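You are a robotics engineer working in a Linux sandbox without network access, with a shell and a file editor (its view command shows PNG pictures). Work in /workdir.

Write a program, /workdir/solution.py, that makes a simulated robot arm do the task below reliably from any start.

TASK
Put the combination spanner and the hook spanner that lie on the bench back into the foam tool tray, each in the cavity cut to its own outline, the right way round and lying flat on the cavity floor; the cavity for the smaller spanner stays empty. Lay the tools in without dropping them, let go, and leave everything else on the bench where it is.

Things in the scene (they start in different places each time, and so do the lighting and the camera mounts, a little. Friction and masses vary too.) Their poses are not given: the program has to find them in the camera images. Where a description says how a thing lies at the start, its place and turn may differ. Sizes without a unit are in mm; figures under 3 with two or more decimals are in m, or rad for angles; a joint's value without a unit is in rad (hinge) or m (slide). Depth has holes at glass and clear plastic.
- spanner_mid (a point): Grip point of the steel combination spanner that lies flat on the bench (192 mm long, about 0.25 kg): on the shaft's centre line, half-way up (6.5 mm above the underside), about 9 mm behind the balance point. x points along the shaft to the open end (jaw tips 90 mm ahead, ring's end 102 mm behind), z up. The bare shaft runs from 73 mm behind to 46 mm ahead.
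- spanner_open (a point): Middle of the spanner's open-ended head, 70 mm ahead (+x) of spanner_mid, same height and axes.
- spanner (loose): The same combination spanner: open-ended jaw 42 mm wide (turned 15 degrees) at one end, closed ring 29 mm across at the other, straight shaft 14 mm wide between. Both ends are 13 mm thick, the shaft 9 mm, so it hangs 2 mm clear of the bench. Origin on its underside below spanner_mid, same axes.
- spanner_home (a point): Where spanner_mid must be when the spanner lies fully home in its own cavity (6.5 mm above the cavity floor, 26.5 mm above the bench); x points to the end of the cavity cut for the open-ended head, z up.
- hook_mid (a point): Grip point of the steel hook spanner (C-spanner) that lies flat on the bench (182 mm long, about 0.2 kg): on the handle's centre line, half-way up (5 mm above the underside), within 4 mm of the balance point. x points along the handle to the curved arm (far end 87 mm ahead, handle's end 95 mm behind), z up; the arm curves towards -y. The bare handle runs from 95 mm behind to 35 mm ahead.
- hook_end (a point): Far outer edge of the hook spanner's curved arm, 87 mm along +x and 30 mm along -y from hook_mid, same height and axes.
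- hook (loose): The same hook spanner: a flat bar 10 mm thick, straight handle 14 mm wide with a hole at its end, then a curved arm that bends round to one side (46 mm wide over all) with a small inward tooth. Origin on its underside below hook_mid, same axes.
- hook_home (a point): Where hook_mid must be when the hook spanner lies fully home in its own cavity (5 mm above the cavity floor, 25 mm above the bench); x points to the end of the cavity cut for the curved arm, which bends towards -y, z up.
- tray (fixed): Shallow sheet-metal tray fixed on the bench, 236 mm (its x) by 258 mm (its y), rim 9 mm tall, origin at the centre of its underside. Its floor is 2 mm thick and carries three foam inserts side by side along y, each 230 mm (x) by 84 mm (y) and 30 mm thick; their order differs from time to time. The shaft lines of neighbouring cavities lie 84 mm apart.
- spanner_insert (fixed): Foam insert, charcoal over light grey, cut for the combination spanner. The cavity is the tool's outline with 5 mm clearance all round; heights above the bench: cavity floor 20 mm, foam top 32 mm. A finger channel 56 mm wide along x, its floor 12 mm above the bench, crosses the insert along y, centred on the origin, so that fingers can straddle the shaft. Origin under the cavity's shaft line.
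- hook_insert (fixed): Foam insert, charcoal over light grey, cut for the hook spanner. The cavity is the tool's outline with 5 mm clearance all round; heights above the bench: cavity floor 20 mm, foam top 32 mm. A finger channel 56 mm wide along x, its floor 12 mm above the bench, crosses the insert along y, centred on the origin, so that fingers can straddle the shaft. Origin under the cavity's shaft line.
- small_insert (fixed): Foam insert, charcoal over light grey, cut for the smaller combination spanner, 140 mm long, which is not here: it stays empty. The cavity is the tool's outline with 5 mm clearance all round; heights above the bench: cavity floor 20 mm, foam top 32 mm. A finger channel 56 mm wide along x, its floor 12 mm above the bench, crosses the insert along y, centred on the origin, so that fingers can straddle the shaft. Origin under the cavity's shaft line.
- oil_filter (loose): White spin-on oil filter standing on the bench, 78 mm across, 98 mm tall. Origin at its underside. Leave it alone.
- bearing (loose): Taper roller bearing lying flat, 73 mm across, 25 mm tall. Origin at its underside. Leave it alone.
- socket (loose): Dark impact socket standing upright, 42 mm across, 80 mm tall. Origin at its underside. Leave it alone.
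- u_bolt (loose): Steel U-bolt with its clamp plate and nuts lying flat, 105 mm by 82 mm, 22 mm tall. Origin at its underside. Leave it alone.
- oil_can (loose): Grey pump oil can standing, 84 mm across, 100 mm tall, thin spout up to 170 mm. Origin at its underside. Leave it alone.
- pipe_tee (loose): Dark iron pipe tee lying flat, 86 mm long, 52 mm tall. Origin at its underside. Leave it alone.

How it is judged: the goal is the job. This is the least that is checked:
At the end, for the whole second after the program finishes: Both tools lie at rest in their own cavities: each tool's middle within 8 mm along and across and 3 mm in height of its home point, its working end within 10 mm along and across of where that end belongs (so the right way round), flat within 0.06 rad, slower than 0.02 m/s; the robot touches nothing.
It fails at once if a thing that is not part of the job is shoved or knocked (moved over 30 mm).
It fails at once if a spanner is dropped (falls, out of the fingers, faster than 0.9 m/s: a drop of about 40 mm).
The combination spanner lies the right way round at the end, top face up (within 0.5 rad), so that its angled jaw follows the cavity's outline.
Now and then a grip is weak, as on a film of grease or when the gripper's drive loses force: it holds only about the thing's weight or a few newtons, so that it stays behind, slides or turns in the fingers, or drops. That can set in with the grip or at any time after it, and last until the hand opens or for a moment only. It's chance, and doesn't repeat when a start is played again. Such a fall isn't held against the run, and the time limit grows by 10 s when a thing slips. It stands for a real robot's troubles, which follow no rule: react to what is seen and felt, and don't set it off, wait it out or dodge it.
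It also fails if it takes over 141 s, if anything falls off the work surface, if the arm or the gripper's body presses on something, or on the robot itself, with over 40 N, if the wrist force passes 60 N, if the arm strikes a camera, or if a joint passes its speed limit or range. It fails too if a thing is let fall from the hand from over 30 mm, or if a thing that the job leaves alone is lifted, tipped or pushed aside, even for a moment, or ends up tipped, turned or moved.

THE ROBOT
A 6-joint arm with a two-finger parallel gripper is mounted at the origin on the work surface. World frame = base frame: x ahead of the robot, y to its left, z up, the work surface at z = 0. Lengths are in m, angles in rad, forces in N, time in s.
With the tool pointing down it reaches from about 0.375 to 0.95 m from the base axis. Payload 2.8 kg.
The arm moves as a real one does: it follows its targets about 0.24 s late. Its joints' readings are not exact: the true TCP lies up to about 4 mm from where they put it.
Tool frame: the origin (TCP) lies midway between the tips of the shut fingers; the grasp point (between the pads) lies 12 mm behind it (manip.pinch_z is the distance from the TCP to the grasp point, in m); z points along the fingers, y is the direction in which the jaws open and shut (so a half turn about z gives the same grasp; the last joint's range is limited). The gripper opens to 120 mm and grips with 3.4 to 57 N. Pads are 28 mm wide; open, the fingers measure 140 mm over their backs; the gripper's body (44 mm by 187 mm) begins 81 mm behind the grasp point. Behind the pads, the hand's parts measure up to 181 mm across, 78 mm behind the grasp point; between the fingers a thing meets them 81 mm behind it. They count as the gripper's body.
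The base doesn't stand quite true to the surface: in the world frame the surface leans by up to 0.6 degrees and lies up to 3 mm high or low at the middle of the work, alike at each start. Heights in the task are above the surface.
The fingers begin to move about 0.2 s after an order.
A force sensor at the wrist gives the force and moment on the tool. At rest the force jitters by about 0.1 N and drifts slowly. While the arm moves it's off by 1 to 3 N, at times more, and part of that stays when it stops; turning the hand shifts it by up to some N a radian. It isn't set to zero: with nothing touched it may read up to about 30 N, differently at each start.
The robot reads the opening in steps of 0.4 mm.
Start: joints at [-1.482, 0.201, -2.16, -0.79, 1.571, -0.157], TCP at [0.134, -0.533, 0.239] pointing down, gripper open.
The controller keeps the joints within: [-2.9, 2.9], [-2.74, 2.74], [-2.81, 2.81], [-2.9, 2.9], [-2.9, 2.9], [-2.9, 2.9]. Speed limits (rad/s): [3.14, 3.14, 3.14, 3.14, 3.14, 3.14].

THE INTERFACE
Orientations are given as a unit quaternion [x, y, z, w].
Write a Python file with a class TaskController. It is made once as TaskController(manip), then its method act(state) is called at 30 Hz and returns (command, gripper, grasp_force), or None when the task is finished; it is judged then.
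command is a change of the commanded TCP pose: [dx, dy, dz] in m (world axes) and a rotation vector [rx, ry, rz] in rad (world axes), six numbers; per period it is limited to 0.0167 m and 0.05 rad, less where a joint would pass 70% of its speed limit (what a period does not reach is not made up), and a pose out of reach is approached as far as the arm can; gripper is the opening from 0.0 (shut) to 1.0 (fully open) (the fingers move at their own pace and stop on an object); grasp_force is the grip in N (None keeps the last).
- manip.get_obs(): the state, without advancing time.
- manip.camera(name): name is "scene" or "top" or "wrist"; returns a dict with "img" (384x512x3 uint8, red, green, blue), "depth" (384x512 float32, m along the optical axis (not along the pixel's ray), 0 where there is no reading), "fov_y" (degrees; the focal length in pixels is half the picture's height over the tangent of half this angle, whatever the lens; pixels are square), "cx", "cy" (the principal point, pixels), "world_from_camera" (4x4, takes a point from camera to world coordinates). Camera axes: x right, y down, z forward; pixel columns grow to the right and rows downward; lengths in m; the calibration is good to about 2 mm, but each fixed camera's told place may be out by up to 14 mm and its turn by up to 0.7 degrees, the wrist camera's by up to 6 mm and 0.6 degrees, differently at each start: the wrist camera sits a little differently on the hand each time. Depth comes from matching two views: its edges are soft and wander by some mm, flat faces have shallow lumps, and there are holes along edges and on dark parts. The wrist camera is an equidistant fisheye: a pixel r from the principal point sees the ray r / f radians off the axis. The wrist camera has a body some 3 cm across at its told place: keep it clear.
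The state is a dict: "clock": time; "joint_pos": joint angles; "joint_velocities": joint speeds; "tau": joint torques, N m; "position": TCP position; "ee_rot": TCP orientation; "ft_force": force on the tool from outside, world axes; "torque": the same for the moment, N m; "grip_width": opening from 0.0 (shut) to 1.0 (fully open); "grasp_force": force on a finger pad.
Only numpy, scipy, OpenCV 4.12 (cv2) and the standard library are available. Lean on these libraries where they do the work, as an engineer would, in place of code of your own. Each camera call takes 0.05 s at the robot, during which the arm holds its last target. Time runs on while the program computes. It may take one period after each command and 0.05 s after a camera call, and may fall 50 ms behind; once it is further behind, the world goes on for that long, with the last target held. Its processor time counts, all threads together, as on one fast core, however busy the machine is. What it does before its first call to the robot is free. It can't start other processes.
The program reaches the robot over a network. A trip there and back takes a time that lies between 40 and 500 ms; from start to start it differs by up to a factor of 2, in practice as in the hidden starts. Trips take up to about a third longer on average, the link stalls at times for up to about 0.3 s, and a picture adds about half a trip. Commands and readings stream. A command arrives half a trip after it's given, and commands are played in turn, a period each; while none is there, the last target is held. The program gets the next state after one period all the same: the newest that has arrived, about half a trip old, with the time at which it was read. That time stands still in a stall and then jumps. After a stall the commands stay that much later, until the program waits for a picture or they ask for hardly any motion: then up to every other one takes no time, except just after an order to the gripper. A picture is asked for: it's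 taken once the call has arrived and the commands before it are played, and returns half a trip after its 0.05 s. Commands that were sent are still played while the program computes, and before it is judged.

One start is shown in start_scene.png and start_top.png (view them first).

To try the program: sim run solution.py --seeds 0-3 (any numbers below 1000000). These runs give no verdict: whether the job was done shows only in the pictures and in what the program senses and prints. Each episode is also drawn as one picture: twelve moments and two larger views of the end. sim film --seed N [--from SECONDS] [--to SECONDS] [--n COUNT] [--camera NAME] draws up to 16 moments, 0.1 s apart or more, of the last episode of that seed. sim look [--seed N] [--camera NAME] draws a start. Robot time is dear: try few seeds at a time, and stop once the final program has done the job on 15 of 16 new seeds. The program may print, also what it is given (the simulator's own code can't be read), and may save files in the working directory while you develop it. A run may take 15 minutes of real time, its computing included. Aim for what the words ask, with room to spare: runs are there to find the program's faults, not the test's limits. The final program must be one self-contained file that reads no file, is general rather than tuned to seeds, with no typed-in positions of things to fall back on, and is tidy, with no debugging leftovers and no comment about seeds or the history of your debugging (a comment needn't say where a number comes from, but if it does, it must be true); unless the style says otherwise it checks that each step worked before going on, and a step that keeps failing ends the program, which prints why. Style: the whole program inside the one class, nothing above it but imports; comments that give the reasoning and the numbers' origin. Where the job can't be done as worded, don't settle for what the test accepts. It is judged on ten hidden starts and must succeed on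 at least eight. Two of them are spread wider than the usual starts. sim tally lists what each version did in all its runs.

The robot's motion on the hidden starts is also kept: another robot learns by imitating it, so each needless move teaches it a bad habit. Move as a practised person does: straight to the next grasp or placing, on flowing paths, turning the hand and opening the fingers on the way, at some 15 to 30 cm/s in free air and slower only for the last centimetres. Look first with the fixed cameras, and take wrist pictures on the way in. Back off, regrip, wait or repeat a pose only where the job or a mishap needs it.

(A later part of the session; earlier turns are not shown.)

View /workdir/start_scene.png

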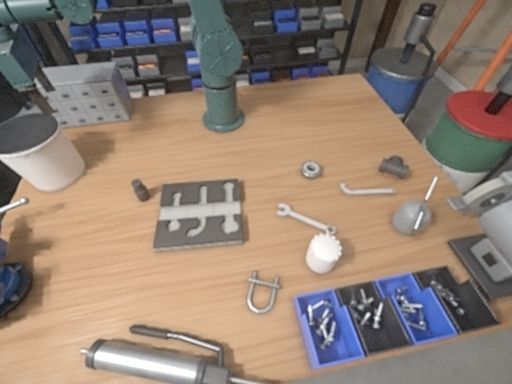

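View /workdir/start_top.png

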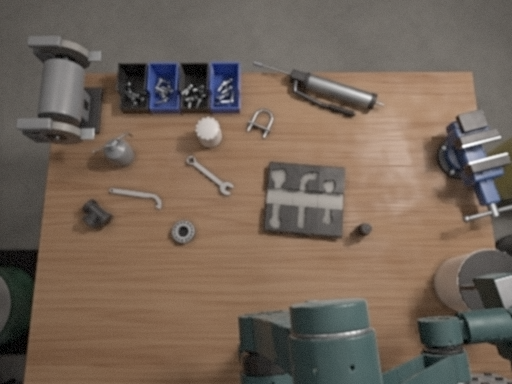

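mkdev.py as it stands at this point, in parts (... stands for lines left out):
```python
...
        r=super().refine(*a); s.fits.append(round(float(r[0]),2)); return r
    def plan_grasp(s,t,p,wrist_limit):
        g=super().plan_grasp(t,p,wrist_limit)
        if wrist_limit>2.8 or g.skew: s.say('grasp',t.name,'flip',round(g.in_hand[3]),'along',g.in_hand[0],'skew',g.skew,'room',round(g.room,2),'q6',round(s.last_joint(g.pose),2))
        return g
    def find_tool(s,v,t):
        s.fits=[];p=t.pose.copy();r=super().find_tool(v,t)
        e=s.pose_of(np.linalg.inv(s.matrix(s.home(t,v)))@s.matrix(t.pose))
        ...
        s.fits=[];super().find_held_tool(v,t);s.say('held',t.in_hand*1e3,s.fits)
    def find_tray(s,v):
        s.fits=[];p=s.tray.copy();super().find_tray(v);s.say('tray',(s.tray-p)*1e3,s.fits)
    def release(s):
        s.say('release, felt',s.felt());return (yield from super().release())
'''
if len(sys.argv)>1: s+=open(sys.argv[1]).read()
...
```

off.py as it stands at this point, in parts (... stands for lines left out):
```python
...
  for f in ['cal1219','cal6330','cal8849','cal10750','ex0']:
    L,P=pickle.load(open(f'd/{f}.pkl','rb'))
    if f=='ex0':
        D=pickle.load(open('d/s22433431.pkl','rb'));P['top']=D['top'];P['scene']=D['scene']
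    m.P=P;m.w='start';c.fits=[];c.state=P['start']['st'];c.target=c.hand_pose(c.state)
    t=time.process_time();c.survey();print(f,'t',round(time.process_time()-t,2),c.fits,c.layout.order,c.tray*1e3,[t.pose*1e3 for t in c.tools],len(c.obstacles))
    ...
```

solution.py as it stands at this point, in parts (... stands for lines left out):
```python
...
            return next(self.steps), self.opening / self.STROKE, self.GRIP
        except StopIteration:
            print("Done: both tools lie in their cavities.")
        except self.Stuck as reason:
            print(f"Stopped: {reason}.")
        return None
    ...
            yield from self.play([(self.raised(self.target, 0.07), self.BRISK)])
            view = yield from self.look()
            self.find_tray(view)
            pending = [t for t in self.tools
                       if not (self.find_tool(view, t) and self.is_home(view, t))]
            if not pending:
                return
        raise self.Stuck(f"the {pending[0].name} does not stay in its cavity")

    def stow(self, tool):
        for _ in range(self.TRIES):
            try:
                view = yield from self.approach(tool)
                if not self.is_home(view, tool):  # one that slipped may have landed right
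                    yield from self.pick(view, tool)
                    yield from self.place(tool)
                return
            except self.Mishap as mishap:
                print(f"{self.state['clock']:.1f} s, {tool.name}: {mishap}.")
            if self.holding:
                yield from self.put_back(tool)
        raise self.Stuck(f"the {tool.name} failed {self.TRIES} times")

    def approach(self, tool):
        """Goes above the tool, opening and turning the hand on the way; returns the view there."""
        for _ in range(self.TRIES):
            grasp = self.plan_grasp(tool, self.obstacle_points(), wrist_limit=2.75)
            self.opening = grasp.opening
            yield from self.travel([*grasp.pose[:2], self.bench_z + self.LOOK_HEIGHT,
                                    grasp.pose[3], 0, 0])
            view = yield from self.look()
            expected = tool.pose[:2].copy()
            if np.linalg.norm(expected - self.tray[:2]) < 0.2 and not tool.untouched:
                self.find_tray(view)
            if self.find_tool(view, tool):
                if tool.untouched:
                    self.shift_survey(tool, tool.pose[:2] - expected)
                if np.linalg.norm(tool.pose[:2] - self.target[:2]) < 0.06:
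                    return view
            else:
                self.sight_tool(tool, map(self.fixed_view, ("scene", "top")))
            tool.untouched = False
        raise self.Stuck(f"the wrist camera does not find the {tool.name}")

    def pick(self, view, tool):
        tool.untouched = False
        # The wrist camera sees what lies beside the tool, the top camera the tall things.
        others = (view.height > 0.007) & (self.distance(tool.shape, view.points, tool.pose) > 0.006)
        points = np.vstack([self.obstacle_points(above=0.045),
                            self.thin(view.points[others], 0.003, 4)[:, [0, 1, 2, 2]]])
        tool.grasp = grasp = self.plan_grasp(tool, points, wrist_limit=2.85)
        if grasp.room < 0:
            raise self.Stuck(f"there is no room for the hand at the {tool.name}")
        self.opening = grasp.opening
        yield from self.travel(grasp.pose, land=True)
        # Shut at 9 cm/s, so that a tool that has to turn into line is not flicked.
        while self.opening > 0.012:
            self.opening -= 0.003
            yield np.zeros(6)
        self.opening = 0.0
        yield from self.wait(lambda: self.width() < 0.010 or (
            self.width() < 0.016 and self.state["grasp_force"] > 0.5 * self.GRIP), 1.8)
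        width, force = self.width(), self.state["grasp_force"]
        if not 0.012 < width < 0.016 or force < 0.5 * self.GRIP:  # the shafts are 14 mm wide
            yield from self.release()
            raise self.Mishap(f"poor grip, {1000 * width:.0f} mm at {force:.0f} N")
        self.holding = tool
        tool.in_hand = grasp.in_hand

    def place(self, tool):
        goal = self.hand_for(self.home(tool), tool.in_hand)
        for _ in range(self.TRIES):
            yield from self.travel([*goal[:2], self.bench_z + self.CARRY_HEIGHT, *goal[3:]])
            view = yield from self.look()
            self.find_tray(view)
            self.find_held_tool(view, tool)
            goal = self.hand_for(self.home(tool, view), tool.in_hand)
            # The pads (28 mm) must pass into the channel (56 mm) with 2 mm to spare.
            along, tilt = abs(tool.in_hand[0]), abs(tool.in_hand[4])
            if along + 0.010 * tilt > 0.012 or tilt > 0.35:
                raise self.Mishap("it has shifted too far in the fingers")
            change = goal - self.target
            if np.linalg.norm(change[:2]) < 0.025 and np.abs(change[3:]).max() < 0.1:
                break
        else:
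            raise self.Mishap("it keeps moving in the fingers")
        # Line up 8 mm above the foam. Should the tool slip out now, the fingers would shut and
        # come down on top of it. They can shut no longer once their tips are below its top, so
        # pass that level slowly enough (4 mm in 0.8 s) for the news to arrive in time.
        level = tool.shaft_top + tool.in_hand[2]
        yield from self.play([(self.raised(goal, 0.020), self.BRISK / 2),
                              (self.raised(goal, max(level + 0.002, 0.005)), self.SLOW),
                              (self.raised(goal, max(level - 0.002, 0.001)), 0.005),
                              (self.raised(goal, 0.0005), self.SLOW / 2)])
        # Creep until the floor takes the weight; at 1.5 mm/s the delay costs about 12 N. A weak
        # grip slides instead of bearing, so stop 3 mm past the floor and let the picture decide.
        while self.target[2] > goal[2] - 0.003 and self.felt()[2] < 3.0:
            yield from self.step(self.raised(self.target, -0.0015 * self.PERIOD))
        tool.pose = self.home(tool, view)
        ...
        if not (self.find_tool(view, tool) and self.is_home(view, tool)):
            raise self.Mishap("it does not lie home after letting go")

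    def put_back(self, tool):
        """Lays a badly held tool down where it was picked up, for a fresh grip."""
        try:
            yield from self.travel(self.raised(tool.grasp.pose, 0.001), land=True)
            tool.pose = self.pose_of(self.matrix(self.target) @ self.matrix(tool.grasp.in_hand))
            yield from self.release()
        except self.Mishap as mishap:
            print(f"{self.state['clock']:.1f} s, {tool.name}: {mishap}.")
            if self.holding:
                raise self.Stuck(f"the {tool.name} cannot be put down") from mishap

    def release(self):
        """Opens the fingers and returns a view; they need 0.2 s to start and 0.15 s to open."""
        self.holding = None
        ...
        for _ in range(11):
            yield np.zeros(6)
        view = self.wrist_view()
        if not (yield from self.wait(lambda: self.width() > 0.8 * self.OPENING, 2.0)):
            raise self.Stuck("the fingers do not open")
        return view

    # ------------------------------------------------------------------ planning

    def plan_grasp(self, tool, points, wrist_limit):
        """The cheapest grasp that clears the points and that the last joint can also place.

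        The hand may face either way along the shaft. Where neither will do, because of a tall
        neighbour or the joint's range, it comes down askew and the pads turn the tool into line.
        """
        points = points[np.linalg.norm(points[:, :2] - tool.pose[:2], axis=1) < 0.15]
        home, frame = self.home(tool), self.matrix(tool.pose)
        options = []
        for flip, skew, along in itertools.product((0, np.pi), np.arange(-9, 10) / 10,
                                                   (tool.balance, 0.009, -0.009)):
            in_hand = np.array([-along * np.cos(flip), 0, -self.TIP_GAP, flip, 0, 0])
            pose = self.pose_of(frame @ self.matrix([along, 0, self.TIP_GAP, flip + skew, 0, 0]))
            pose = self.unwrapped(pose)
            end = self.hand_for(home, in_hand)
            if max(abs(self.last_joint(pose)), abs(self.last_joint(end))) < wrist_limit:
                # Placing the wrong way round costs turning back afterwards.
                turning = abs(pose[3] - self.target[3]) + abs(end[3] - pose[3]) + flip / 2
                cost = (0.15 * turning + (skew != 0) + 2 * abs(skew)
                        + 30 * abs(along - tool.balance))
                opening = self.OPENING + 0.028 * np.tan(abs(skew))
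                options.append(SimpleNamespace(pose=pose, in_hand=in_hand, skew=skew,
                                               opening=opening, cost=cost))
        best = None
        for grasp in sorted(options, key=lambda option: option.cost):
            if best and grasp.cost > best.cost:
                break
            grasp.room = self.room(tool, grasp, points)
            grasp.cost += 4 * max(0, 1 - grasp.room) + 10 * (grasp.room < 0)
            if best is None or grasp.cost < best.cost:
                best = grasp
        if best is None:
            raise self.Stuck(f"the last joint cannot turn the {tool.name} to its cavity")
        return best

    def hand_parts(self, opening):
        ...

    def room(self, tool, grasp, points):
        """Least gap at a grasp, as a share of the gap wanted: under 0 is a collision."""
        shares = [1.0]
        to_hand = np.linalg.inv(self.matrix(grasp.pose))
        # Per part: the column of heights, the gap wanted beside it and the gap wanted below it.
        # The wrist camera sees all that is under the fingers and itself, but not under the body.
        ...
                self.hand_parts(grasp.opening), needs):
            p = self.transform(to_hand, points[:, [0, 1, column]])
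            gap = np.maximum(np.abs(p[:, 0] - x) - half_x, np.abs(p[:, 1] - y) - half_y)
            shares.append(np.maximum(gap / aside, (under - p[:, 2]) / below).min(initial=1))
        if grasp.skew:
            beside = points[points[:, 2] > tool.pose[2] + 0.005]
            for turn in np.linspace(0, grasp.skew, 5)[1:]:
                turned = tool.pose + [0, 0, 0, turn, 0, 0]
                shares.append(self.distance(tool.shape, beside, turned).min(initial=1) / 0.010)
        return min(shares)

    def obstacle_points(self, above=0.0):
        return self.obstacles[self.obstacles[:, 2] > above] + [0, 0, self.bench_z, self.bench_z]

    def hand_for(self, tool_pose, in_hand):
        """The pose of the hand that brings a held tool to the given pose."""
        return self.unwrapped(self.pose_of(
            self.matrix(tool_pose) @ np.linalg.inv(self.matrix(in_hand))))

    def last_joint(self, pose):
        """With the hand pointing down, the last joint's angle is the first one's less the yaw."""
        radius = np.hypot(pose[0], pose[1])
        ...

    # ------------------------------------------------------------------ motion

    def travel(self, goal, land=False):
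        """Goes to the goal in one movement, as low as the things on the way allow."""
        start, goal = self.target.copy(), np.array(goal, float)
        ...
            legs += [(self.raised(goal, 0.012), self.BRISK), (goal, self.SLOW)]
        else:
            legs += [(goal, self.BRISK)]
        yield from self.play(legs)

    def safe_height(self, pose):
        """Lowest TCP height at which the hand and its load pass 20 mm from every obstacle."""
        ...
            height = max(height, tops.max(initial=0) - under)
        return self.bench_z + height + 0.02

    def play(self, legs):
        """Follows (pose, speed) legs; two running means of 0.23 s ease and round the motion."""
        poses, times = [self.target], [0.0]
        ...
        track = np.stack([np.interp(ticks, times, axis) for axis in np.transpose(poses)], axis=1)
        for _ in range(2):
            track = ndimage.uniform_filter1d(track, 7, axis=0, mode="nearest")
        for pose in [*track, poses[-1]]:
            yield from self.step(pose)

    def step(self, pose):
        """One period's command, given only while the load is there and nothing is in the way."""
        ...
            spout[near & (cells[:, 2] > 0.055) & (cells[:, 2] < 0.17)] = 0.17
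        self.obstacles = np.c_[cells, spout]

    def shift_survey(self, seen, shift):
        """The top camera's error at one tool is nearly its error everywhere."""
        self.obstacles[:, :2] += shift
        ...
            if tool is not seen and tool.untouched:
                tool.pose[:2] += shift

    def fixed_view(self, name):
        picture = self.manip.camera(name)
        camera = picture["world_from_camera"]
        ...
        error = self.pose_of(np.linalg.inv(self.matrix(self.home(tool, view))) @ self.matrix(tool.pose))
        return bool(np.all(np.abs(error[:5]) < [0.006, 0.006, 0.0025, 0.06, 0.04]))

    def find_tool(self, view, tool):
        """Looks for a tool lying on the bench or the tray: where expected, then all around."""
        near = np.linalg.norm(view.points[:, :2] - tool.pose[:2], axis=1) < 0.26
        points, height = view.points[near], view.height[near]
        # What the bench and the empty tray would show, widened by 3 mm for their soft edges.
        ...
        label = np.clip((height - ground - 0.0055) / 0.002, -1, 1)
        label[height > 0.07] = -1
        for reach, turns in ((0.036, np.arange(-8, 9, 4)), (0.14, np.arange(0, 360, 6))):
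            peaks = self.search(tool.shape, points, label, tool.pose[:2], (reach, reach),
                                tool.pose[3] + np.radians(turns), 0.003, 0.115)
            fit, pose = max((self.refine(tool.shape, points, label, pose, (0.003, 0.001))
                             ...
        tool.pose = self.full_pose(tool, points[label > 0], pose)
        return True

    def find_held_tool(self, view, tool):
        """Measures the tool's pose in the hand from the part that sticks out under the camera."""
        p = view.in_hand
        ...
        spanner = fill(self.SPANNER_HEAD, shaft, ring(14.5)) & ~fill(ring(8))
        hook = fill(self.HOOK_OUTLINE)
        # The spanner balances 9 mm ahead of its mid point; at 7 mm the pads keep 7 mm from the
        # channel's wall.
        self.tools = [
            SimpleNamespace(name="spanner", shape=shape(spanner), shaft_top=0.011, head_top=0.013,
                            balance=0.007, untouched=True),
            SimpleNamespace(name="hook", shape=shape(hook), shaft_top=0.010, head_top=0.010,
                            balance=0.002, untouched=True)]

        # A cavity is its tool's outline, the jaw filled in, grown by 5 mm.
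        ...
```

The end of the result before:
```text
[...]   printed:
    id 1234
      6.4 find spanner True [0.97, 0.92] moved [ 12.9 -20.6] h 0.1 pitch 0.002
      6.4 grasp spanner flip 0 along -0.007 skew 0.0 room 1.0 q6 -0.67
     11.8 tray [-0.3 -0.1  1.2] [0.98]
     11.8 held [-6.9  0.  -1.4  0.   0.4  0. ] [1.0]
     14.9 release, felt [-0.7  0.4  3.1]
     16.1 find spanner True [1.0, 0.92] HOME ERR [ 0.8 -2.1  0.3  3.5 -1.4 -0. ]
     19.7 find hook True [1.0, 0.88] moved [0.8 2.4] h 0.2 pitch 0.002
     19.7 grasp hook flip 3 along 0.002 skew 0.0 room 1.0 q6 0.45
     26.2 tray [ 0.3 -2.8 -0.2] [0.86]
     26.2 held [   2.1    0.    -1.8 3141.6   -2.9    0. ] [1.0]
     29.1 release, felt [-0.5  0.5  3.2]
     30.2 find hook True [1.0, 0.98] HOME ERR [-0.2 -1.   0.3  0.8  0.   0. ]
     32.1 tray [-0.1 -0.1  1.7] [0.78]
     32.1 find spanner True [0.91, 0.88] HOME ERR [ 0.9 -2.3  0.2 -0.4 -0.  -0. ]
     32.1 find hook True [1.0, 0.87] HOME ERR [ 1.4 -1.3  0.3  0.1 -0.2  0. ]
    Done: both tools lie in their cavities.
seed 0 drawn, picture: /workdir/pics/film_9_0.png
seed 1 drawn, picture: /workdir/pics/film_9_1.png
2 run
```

View /workdir/pics/film_9_1.png

```bash
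cd /workdir; cat > plot.py <<'E'
import pickle,sys,numpy as np,cv2
ims=[]
for id in sys.argv[1:]:
    L,P=pickle.load(open(f'd/run{id}.pkl','rb'))
    t=np.array([l[0]['clock'] for l in L]);p=np.array([l[0]['position'] for l in L]);F=np.array([l[0]['ft_force'] for l in L])
    v=np.linalg.norm(p[4:]-p[:-4],axis=1)/np.maximum(t[4:]-t[:-4],.05)
    im=np.full((420,1800,3),255,'u1');k=1800/max(t[-1],35)
    for s in range(int(t[-1])+1): cv2.line(im,(int(s*k),0),(int(s*k),420),(225,225,225));cv2.putText(im,str(s),(int(s*k),415),0,.4,(0,0,0))
    for y in range(0,401,100): cv2.line(im,(0,y),(1800,y),(225,225,225))
    def pl(t,y,c): cv2.polylines(im,[np.c_[t*k,400-y].astype('i4')],False,c,1,cv2.LINE_AA)
    pl(t,p[:,2]*2000,(255,0,0));pl(t[2:-2],v*1000,(0,0,255));pl(t,np.array([l[0]['grip_width'] for l in L])*120,(0,150,0));pl(t,300+(F[:,2]-F[0,2])*5,(0,0,0))
    pl(t,np.array([l[0]['joint_pos'][5] for l in L])*60+200,(200,0,200));pl(t,np.array([l[0]['grasp_force'] for l in L])*2,(0,200,255))
    ims.append(im)
cv2.imwrite('m.png',np.vstack(ims))
E
python3 plot.py 4489 1234
```

View /workdir/m.png

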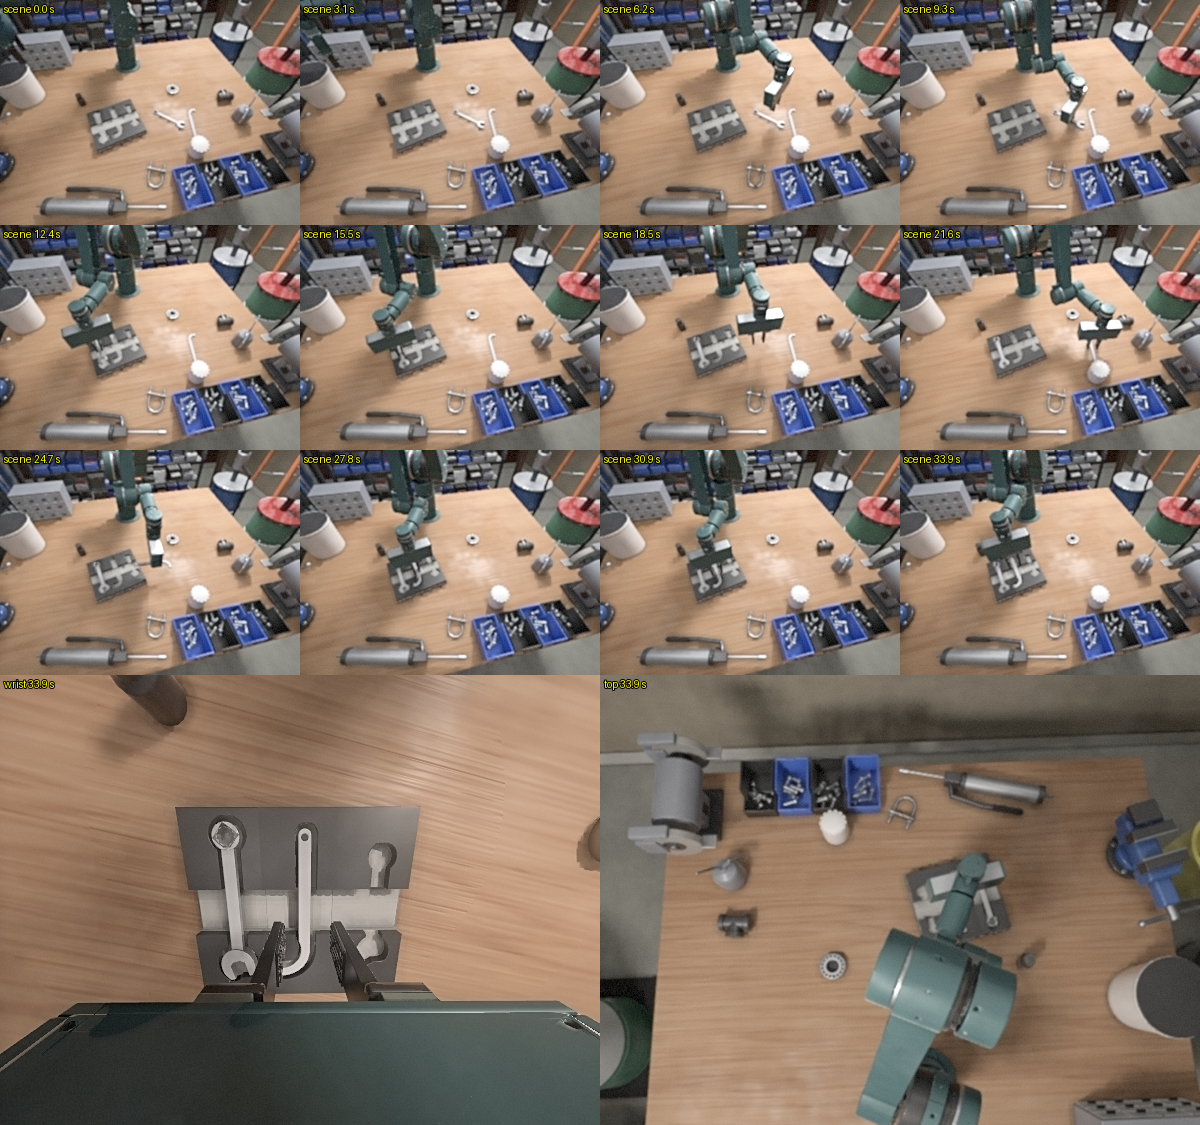

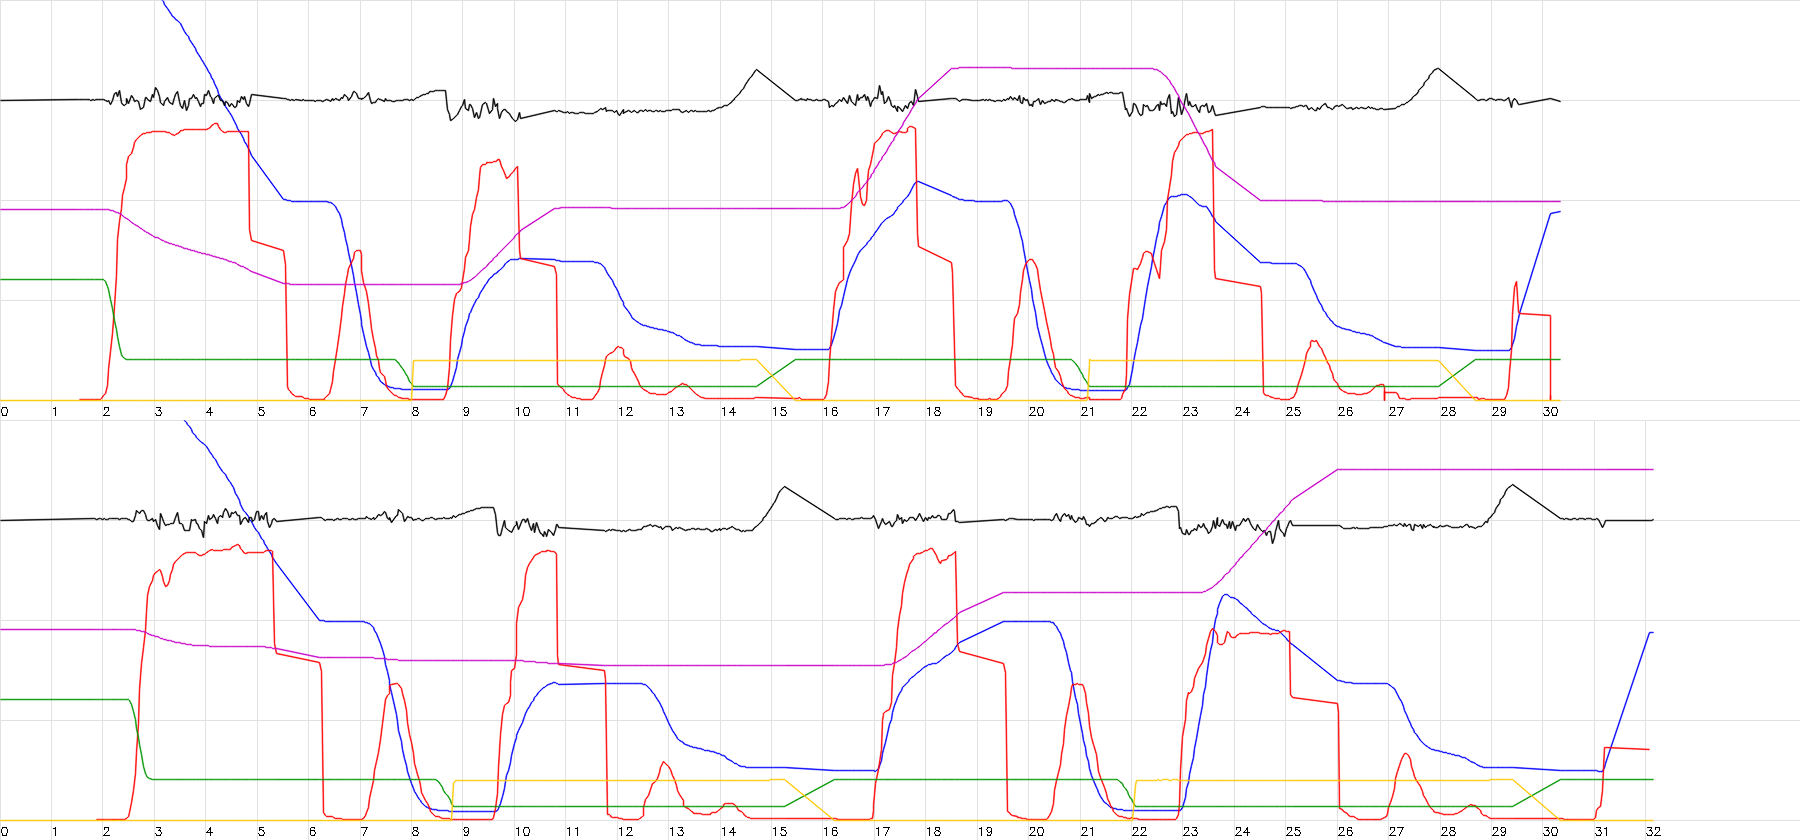

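```bash
cd /workdir; cat > ed.py <<'E'
s=open('solution.py').read()
def rep(a,b):
    global s
    assert s.count(a)==1,a
    s=s.replace(a,b)
def between(a,b,new):
    global s
    i=s.index(a);j=s.index(b,i);s=s[:i]+new+s[j:]
def save(): open('solution.py','w').write(s)
E
python3 - <<'E'
exec(open('ed.py').read())
rep("        except self.Stuck as reason:","        except (self.Stuck, self.Mishap) as reason:")
rep('''            pending = [t for t in self.tools
                       if not (self.find_tool(view, t) and self.is_home(view, t))]
''','''            pending = [tool for tool in self.tools if not self.seen_home(view, tool)]
''')
between("    def stow(self, tool):","    def place(self, tool):",'''    def stow(self, tool):
        for _ in range(self.TRIES):
            try:
                view = yield from self.approach(tool)
                if self.is_home(view, tool):  # one that slipped may have landed right
                    return
                points = self.surroundings(view, tool)
                yield from self.pick(tool, points)
                if tool.grasp.off_centre:
                    yield from self.pull_clear(tool, points)
                    continue
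                yield from self.place(tool)
                return
            except self.Mishap as mishap:
                print(f"{self.state['clock']:.1f} s, {tool.name}: {mishap}.")
            if self.holding:
                yield from self.put_back(tool)
        raise self.Stuck(f"the {tool.name} is not home after {self.TRIES} tries")

    def approach(self, tool):
        """Goes above the tool, opening and turning the hand on the way; returns the view there."""
        for _ in range(self.TRIES):
            grasp = self.plan_grasp(tool, self.obstacle_points(), wrist_limit=2.75)
            self.opening = grasp.opening
            yield from self.travel([*grasp.pose[:2], self.bench_z + self.LOOK_HEIGHT,
                                    grasp.pose[3], 0, 0])
            view = yield from self.look()
            expected, untouched, tool.untouched = tool.pose, tool.untouched, False
            if not untouched and np.linalg.norm(expected[:2] - self.tray[:2]) < 0.25:
                self.find_tray(view)  # it may lie on the foam
            fit, pose = self.find_tool(view, tool, tool.shape)
            # One that fell may have turned over, and then matches its mirror image better.
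            if not untouched and (self.find_tool(view, tool, tool.shape[:, ::-1])[0]
                                  > max(fit + 0.03, self.GOOD_FIT)):
                raise self.Stuck(f"the {tool.name} lies upside down, and I cannot turn it over")
            if fit < self.GOOD_FIT:
                self.sight_tool(tool, map(self.fixed_view, ("scene", "top")))
                continue
            tool.pose = pose
            if untouched:
                self.shift_survey(pose[:2] - expected[:2])
            if np.linalg.norm(pose[:2] - self.target[:2]) < 0.08:
                return view
        raise self.Stuck(f"the wrist camera does not find the {tool.name}")

    def pick(self, tool, points):
        tool.grasp = grasp = self.plan_grasp(tool, points, wrist_limit=2.85)
        if grasp.room < 0:
            raise self.Stuck(f"there is no room for the hand at the {tool.name}")
        self.opening = grasp.opening
        yield from self.travel(grasp.pose, land=True, closing=True)
        while self.opening > 0:
            self.close_a_little()
            yield np.zeros(6)
        yield from self.wait(lambda: self.width() < 0.010 or (
            self.width() < 0.016 and self.state["grasp_force"] > 0.5 * self.GRIP), 1.8)
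        width, force = self.width(), self.state["grasp_force"]
        if not 0.012 < width < 0.016 or force < 0.5 * self.GRIP:  # the shafts are 14 mm wide
            yield from self.release()
            raise self.Mishap(f"poor grip, {1000 * width:.0f} mm at {force:.0f} N")
        self.holding = tool
        tool.in_hand = grasp.in_hand
        tool.pose = self.pose_of(self.matrix(grasp.pose) @ self.matrix(grasp.in_hand))

    def pull_clear(self, tool, points):
        """Slides a tool, held near an end, the shortest way to where its middle can be gripped."""
        held = SimpleNamespace(pose=tool.grasp.pose, opening=self.OPENING, skew=0)
        middle = SimpleNamespace(opening=self.OPENING, skew=0, pose=self.pose_of(
            self.matrix(tool.pose) @ self.matrix([tool.balance, 0, self.TIP_GAP,
                                                  tool.in_hand[3], 0, 0])))
        room = min(0.5, self.room(tool, held, points))
        gap = min(0.005, self.gap(tool, tool.pose, points))
        for length, heading in itertools.product((0.04, 0.07, 0.1), np.radians(range(0, 360, 30))):
            shift = length * np.array([np.cos(heading), np.sin(heading), 0, 0, 0, 0])
            way = [points - share * shift[:4] for share in (0.25, 0.5, 0.75, 1)]
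            # The regrip gets 12 mm to spare, as the next pictures will differ a little.
            if (np.hypot(*(middle.pose + shift)[:2]) > 0.4
                    and self.room(tool, middle, way[-1]) > 1.2
                    and all(self.room(tool, held, p) >= room
                            and self.gap(tool, tool.pose, p) >= gap for p in way)):
                yield from self.play([(self.raised(self.target + shift, 0.001), self.BRISK)])
                tool.pose = tool.pose + shift
                yield from self.release()
                return
        yield from self.release()
        raise self.Stuck(f"the {tool.name} is hemmed in")

''')
between("        yield from self.play([(self.raised(goal, 0.020), self.BRISK / 2),","    def put_back",'''        yield from self.play([(self.raised(goal, 0.020), 0.1),
                              (self.raised(goal, max(level + 0.002, 0.005)), self.SLOW),
                              (self.raised(goal, max(level - 0.002, 0.001)), 0.005),
                              (self.raised(goal, -0.0005), self.SLOW)])
        # Creep until the floor takes the weight; at 2 mm/s the delay costs some 10 N. A weak
        # grip slides instead of bearing, so stop 3 mm past the floor and let the picture decide.
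        while self.target[2] > goal[2] - 0.003 and self.felt()[2] < 2.0:
            yield from self.step(self.raised(self.target, -0.002 * self.PERIOD))
        tool.pose = self.home(tool, view)
        view = yield from self.release(picture=True)
        if not self.seen_home(view, tool):
            raise self.Mishap("it does not lie home")

''')
rep('''            tool.pose = self.pose_of(self.matrix(self.target) @ self.matrix(tool.grasp.in_hand))
''','')
between("    def release(self):","        if not (yield from self.wait(lambda: self.width() > 0.8",'''    def release(self, picture=False):
        """Opens the fingers; a picture can be had in the time that they take."""
        self.holding = None
        self.opening = self.OPENING
        yield np.zeros(6)
        view = self.wrist_view() if picture else None
''')
rep('''    # ------------------------------------------------------------------ planning
''','''    def close_a_little(self):
        """Shuts at 9 cm/s down to the shaft, so that a tool lying askew is not flicked."""
        self.opening = self.opening - 0.003 if self.opening > 0.012 else 0.0

    # ------------------------------------------------------------------ planning
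''')
between("        The hand may face either way along","        best = None",'''        The hand may face either way along the shaft. Where neither will do, because of a tall
        neighbour or the joint's range, it comes down askew and the pads turn the tool into line.
        The last resort is a grip too far from the middle for the channel, to pull the tool clear.
        """
        points = points[np.linalg.norm(points[:, :2] - tool.pose[:2], axis=1) < 0.2]
        home, frame = self.home(tool), self.matrix(tool.pose)
        options = []
        for flip, along in itertools.product((0, np.pi), (tool.balance, 0.009, -0.009, *tool.ends)):
            in_hand = np.array([-along * np.cos(flip), 0, -self.TIP_GAP, flip, 0, 0])
            end = self.hand_for(home, in_hand)
            square = self.pose_of(frame @ np.linalg.inv(self.matrix(in_hand)))
            off_centre = along in tool.ends
            for skew in np.arange(-5, 6) / 10:
                pose = self.unwrapped(square + [0, 0, 0, skew, 0, 0])
                if abs(self.last_joint(pose)) > wrist_limit or (
                        abs(self.last_joint(end)) > wrist_limit and not off_centre):
                    continue
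                # Costs rank the ways: turning (placing the other way round means turning back
                # afterwards) is cheapest, then leaving the balance point, skew, and a regrip.
                turning = abs(pose[3] - self.target[3]) + abs(end[3] - pose[3]) + flip / 2
                cost = (0.15 * turning + 30 * min(abs(along - tool.balance), 0.02)
                        + (skew != 0) + 2 * abs(skew) + 2 * off_centre)
                options.append(SimpleNamespace(
                    pose=pose, in_hand=in_hand, skew=skew, off_centre=off_centre, cost=cost,
                    opening=self.OPENING + 0.028 * np.tan(abs(skew))))
''')
rep('''        if best is None:
            raise self.Stuck(f"the last joint cannot turn the {tool.name} to its cavity")
''','')
rep("        shares = [1.0]\n","        shares = []\n")
rep("(under - p[:, 2]) / below).min(initial=1))","(under - p[:, 2]) / below).min(initial=2))")
between("        if grasp.skew:\n            beside","    def obstacle_points",'''        if grasp.skew:
            shares += [self.gap(tool, tool.pose + [0, 0, 0, turn, 0, 0], points) / 0.010
                       for turn in np.linspace(0, grasp.skew, 5)[1:]]
        return min(shares)

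    def gap(self, tool, pose, points):
        """Distance from the tool, lying at the pose, to the nearest point that it could bump."""
        return self.distance(tool.shape, points[points[:, 2] > pose[2] + 0.005], pose).min(initial=1)

    def surroundings(self, view, tool):
        """What lies beside the tool from the wrist camera, the tall things from the top camera."""
        others = (view.height > 0.007) & (self.distance(tool.shape, view.points, tool.pose) > 0.006)
        return np.vstack([self.obstacle_points(above=0.045),
                          self.thin(view.points[others], 0.003, 4)[:, [0, 1, 2, 2]]])

''')
rep("    def travel(self, goal, land=False):","    def travel(self, goal, land=False, closing=False):")
rep("        yield from self.play(legs)\n","        yield from self.play(legs, closing)\n")
rep("    def play(self, legs):","    def play(self, legs, closing=False):")
rep('''        for pose in [*track, poses[-1]]:
            yield from self.step(pose)
''','''        for tick, pose in enumerate([*track, poses[-1]]):
            # The pads meet the shaft 0.5 s after they are told to start; by then the arm is there.
            if closing and tick > len(track) - 8:
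                self.close_a_little()
            yield from self.step(pose)
''')
between("    def shift_survey","    def fixed_view",'''    def shift_survey(self, shift):
        """The top camera's error at one tool is nearly its error everywhere."""
        self.obstacles[:, :2] += shift
        for tool in self.tools:
            if tool.untouched:  # only at the first tool, so before the tray is seen from close
                tool.pose[:2] += shift
                self.tray[:2] += shift

''')
between("    def find_tool(self, view, tool):","        near = np.linalg.norm(view.points",'''    def seen_home(self, view, tool):
        fit, pose = self.find_tool(view, tool, tool.shape)
        if fit > self.GOOD_FIT:
            tool.pose = pose
        return fit > self.GOOD_FIT and self.is_home(view, tool)

    def find_tool(self, view, tool, shape):
        """Looks on the bench and the tray, where expected and then all around: (fit, pose)."""
''')
between("            peaks = self.search(tool.shape, points, label, tool.pose[:2]","    def find_held_tool",'''            peaks = self.search(shape, points, label, tool.pose[:2], (reach, reach),
                                tool.pose[3] + np.radians(turns), 0.003, 0.115)
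            fit, pose = max((self.refine(shape, points, label, pose, (0.003, 0.001))
                             for _, pose in peaks[:1 + len(turns) // 20]),
                            key=lambda result: result[0])
            if fit > self.GOOD_FIT:
                return fit, self.full_pose(tool, points[label > 0], pose)
        return fit, None

''')
rep('''        # channel's wall.
''','''        # channel's wall. The hook's outline balances 2 mm ahead. The ends are places where the
        # pads still lie on the bare shaft.
''')
rep("balance=0.007, untouched","balance=0.007, ends=(0.028, -0.03, -0.055), untouched")
rep("balance=0.002, untouched","balance=0.002, ends=(0.02, -0.04, -0.075), untouched")
save()
E
python3 - <<'E'
s=open('/workdir/mkdev.py').read()
i=s.index("    def find_tool(s,v,t):");j=s.index("    def find_held_tool")
s=s[:i]+'''    def find_tool(s,v,t,sh):
        s.fits=[];p=t.pose.copy();r=f,q=super().find_tool(v,t,sh)
        if q is None: s.say('find',t.name,sh is t.shape,s.fits,'none');return r
        e=s.pose_of(np.linalg.inv(s.matrix(s.home(t,v)))@s.matrix(q))
        s.say('find',t.name,'' if sh is t.shape else 'mirror',s.fits,*(('HOME ERR',e*1e3) if np.linalg.norm(e[:2])<.05 else ('moved',(q-p)[:2]*1e3,'h',round(s.above(v.bench,q[:3])*1e3,1),'pitch',round(q[4],3))));return r
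'''+s[j:]
s=s.replace("def release(s):","def release(s,picture=False):").replace("super().release()","super().release(picture)").replace("if wrist_limit>2.8 or g.skew:","if g.skew or g.off_centre or g.room<1 or (wrist_limit>2.8 and g.in_hand[3]):")
open('/workdir/mkdev.py','w').write(s)
E
cat > off3.py <<'E'
from off import *
import glob
m=M();c=T(m);D=pickle.load(open('d/s22433431.pkl','rb'));top=D['top'];out=[]
for s in range(100,140):
    img=cv2.imread(f'looks/{s}.png')[...,::-1].copy();Tm=top['world_from_camera'];r=c.rays(top,False)@Tm[:3,:3].T
    pts=Tm[:3,3]+r*(-Tm[2,3]/r[...,2])[...,None];valid=np.zeros((384,512),bool);valid[105:280,100:420]=True
    v=NS(img=img,points=pts,valid=valid,bench=np.zeros(3),height=np.zeros((384,512)),eye=Tm[:3,3])
    dark=cv2.blur((((img[...,0].astype(int)-img[...,2])<12)&valid).astype('f4'),(70,70));dark[:,:270]=0;j,i=cv2.minMaxLoc(dark)[3]
    c.tray=np.r_[pts[i,j,:2],0];res=[]
    for t in c.tools:
        c.fits=[];c.sight_tool(t,[v]);res.append(sorted(set(c.fits))[::-1][:3])
        for a,col in((0,(255,0,0)),(.08,(0,255,0) if t.name=='hook' else (0,0,255))):
            q=(np.r_[t.pose[:2]+a*np.array([np.cos(t.pose[3]),np.sin(t.pose[3])]),0]-Tm[:3,3])@Tm[:3,:3];f=c.focal(top)
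            cv2.circle(img,(int(q[0]/q[2]*f+top['cx']),int(q[1]/q[2]*f+top['cy'])),3,col,-1)
    w=img[250:280,130:300].astype(float);print(s,res,round(np.median(w[...,0]/w[...,2]),2));out.append(img[100:260,80:340,::-1])
cv2.imwrite('m.png',np.vstack([np.hstack(out[k:k+5]) for k in range(0,40,5)]))
E
python3 off3.py; python3 mkdev.py; sim run dev.py --seeds 122,112
```

View /workdir/m.png

```text
100 [[0.84, 0.64, 0.6], [0.83, 0.69, 0.68]] 1.48
101 [[0.83, 0.63, 0.58], [0.82, 0.68, 0.67]] 1.54
102 [[0.85, 0.84, 0.63], [0.83, 0.82, 0.69]] 1.6
103 [[0.83, 0.64, 0.6], [0.88, 0.72, 0.71]] 1.55
104 [[0.85, 0.65, 0.61], [0.83, 0.82, 0.68]] 1.54
105 [[0.85, 0.6, 0.58], [0.85, 0.84, 0.71]] 1.48
106 [[0.87, 0.86, 0.64], [0.85, 0.84, 0.69]] 1.48
107 [[0.86, 0.68, 0.66], [0.88, 0.87, 0.72]] 1.52
108 [[0.83, 0.66, 0.65], [0.84, 0.7, 0.5]] 1.51
109 [[0.86, 0.66, 0.64], [0.86, 0.71, 0.69]] 1.55
110 [[0.82, 0.66, 0.64], [0.85, 0.7, 0.69]] 1.54
111 [[0.89, 0.88, 0.65], [0.87, 0.73, 0.72]] 1.57
112 [[0.88, 0.64, 0.63], [0.88, 0.73, 0.52]] 1.66
113 [[0.86, 0.64, 0.63], [0.82, 0.7, 0.68]] 1.54
114 [[0.85, 0.66, 0.62], [0.88, 0.74, 0.73]] 1.5
115 [[0.85, 0.65, 0.62], [0.88, 0.72, 0.71]] 1.54
116 [[0.83, 0.64, 0.62], [0.81, 0.66, 0.5]] 1.47
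117 [[0.86, 0.64, 0.61], [0.83, 0.67, 0.62]] 1.65
118 [[0.83, 0.67, 0.59], [0.86, 0.7, 0.49]] 1.54
119 [[0.83, 0.68, 0.6], [0.85, 0.84, 0.71]] 1.46
120 [[0.85, 0.67, 0.65], [0.85, 0.71, 0.7]] 1.51
121 [[0.85, 0.63, 0.62], [0.85, 0.7, 0.68]] 1.57
122 [[0.82, 0.63, 0.62], [0.87, 0.7, 0.5]] 1.51
123 [[0.84, 0.65, 0.64], [0.87, 0.72, 0.52]] 1.47
124 [[0.85, 0.65, 0.61], [0.85, 0.84, 0.71]] 1.57
125 [[0.87, 0.65, 0.64], [0.86, 0.7, 0.5]] 1.44
126 [[0.84, 0.64, 0.63], [0.84, 0.83, 0.69]] 1.58
127 [[0.88, 0.62, 0.61], [0.86, 0.7, 0.51]] 1.53
128 [[0.83, 0.66, 0.6], [0.87, 0.86, 0.71]] 1.51
129 [[0.85, 0.84, 0.64], [0.82, 0.68, 0.67]] 1.6
130 [[0.83, 0.66, 0.6], [0.88, 0.87, 0.69]] 1.47
131 [[0.84, 0.65, 0.64], [0.84, 0.83, 0.71]] 1.57
132 [[0.86, 0.65, 0.63], [0.83, 0.68, 0.65]] 1.61
133 [[0.89, 0.67, 0.63], [0.87, 0.86, 0.71]] 1.47
134 [[0.83, 0.65, 0.6], [0.88, 0.87, 0.73]] 1.59
135 [[0.87, 0.67, 0.64], [0.89, 0.88, 0.73]] 1.5
136 [[0.81, 0.8, 0.62], [0.83, 0.7, 0.68]] 1.51
137 [[0.84, 0.65, 0.59], [0.86, 0.7, 0.68]] 1.52
138 [[0.84, 0.62, 0.56], [0.85, 0.7, 0.67]] 1.53
139 [[0.85, 0.66, 0.65], [0.88, 0.73, 0.49]] 1.49
seed 122: ran (43.01 s, 1.08 s of it while the program computed)
  peaks (forces smoothed over 0.04 s; joint_speed as a share of its limit): {'wrist_N': 10.12, 'joint_speed': 0.48}
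  printed:
    id 1219
      5.7 find spanner  [0.98] moved [18.1  7.1] h 0.1 pitch -0.003
    8.6 s, spanner: it slipped out of the fingers.
     10.4 find spanner  [0.97] moved [-2.8 -1.2] h 0.1 pitch -0.002
     10.4 find spanner mirror [0.9] moved [-2.5 -1.2] h 0.1 pitch -0.002
     15.9 tray [ 3.8 -1.1  3.2] [0.97]
     15.9 held [-5.4  0.  -2.   0.  -2.6 -0. ] [1.0]
     18.2 release, felt [-0.6  0.5  2.1]
     18.9 find spanner  [1.0] HOME ERR [ 1.5 -0.8  0.3 -0.3 -2.6 -0. ]
     18.9 grasp hook flip 3 along -0.075 skew -0.4 room 1.23 q6 0.93
     22.6 find hook  [1.0] moved [-2.1  2.5] h 0.1 pitch 0.009
     22.6 grasp hook flip 3 along -0.075 skew -0.3 room 0.75 q6 0.83
     25.9 release, felt [0.5 0.9 1.7]
     30.6 find hook  [1.0] moved [1.5 2.8] h 0.2 pitch 0.005
     30.6 find hook mirror [0.79, 0.79, 0.86, 0.85, 0.79] moved [23.1 -5. ] h 0.2 pitch -0.005
     36.8 tray [-0.7 -0.3 -0.4] [0.86]
     36.8 held [-2.8  0.  -0.2  0.   1.1 -0. ] [1.0]
     39.0 release, felt [-0.7  1.5  3.6]
     39.7 find hook  [1.0] HOME ERR [ 2.1 -1.5  0.3 -9.2 -1.4 -0.1]
     41.3 tray [-0.   0.   1.9] [0.76]
     41.3 find spanner  [0.84] HOME ERR [ 1.5  0.2  0.2 -7.8 -1.4 -0. ]
     41.3 find hook  [1.0] HOME ERR [ 2.  -1.8  0.3 -3.4 -1.5 -0. ]
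    Done: both tools lie in their cavities.
seed 112: ran (32.82 s, 0.76 s of it while the program computed)
  peaks (forces smoothed over 0.04 s; joint_speed as a share of its limit): {'wrist_N': 10.17, 'joint_speed': 0.26}
  printed:
    id 10750
      6.5 find spanner  [0.98] moved [ -1.3 -15.1] h 0.1 pitch -0.01
     11.9 tray [ 2.7 -3.3  7.8] [0.98]
     11.9 held [-6.7  0.  -1.9  0.  -1.9  0. ] [1.0]
     14.5 release, felt [-0.6  0.3  2.1]
     15.4 find spanner  [1.0] HOME ERR [ 1.9 -1.8  0.3  3.  -1.   0. ]
     19.4 find hook  [1.0] moved [2.1 0.6] h 0.1 pitch -0.009
     25.7 tray [-1.4 -0.1  1.5] [0.86]
     25.7 held [-1.8  0.  -1.9  0.   4.9  0. ] [1.0]
     28.1 release, felt [-0.8  0.7  3.8]
     28.9 find hook  [1.0] HOME ERR [ 1.6 -1.5  0.2  4.3 -0.6  0. ]
     31.0 tray [-0.3  0.1 -0.8] [0.75]
     31.0 find spanner  [0.96] HOME ERR [ 2.2 -1.   0.3  1.8 -0.5  0. ]
     31.0 find hook  [0.99] HOME ERR [ 2.5 -1.9  0.3  3.3  0.4  0. ]
    Done: both tools lie in their cavities.
seed 112 drawn, picture: /workdir/pics/film_11_112.png
seed 122 drawn, picture: /workdir/pics/film_11_122.png
2 run
```

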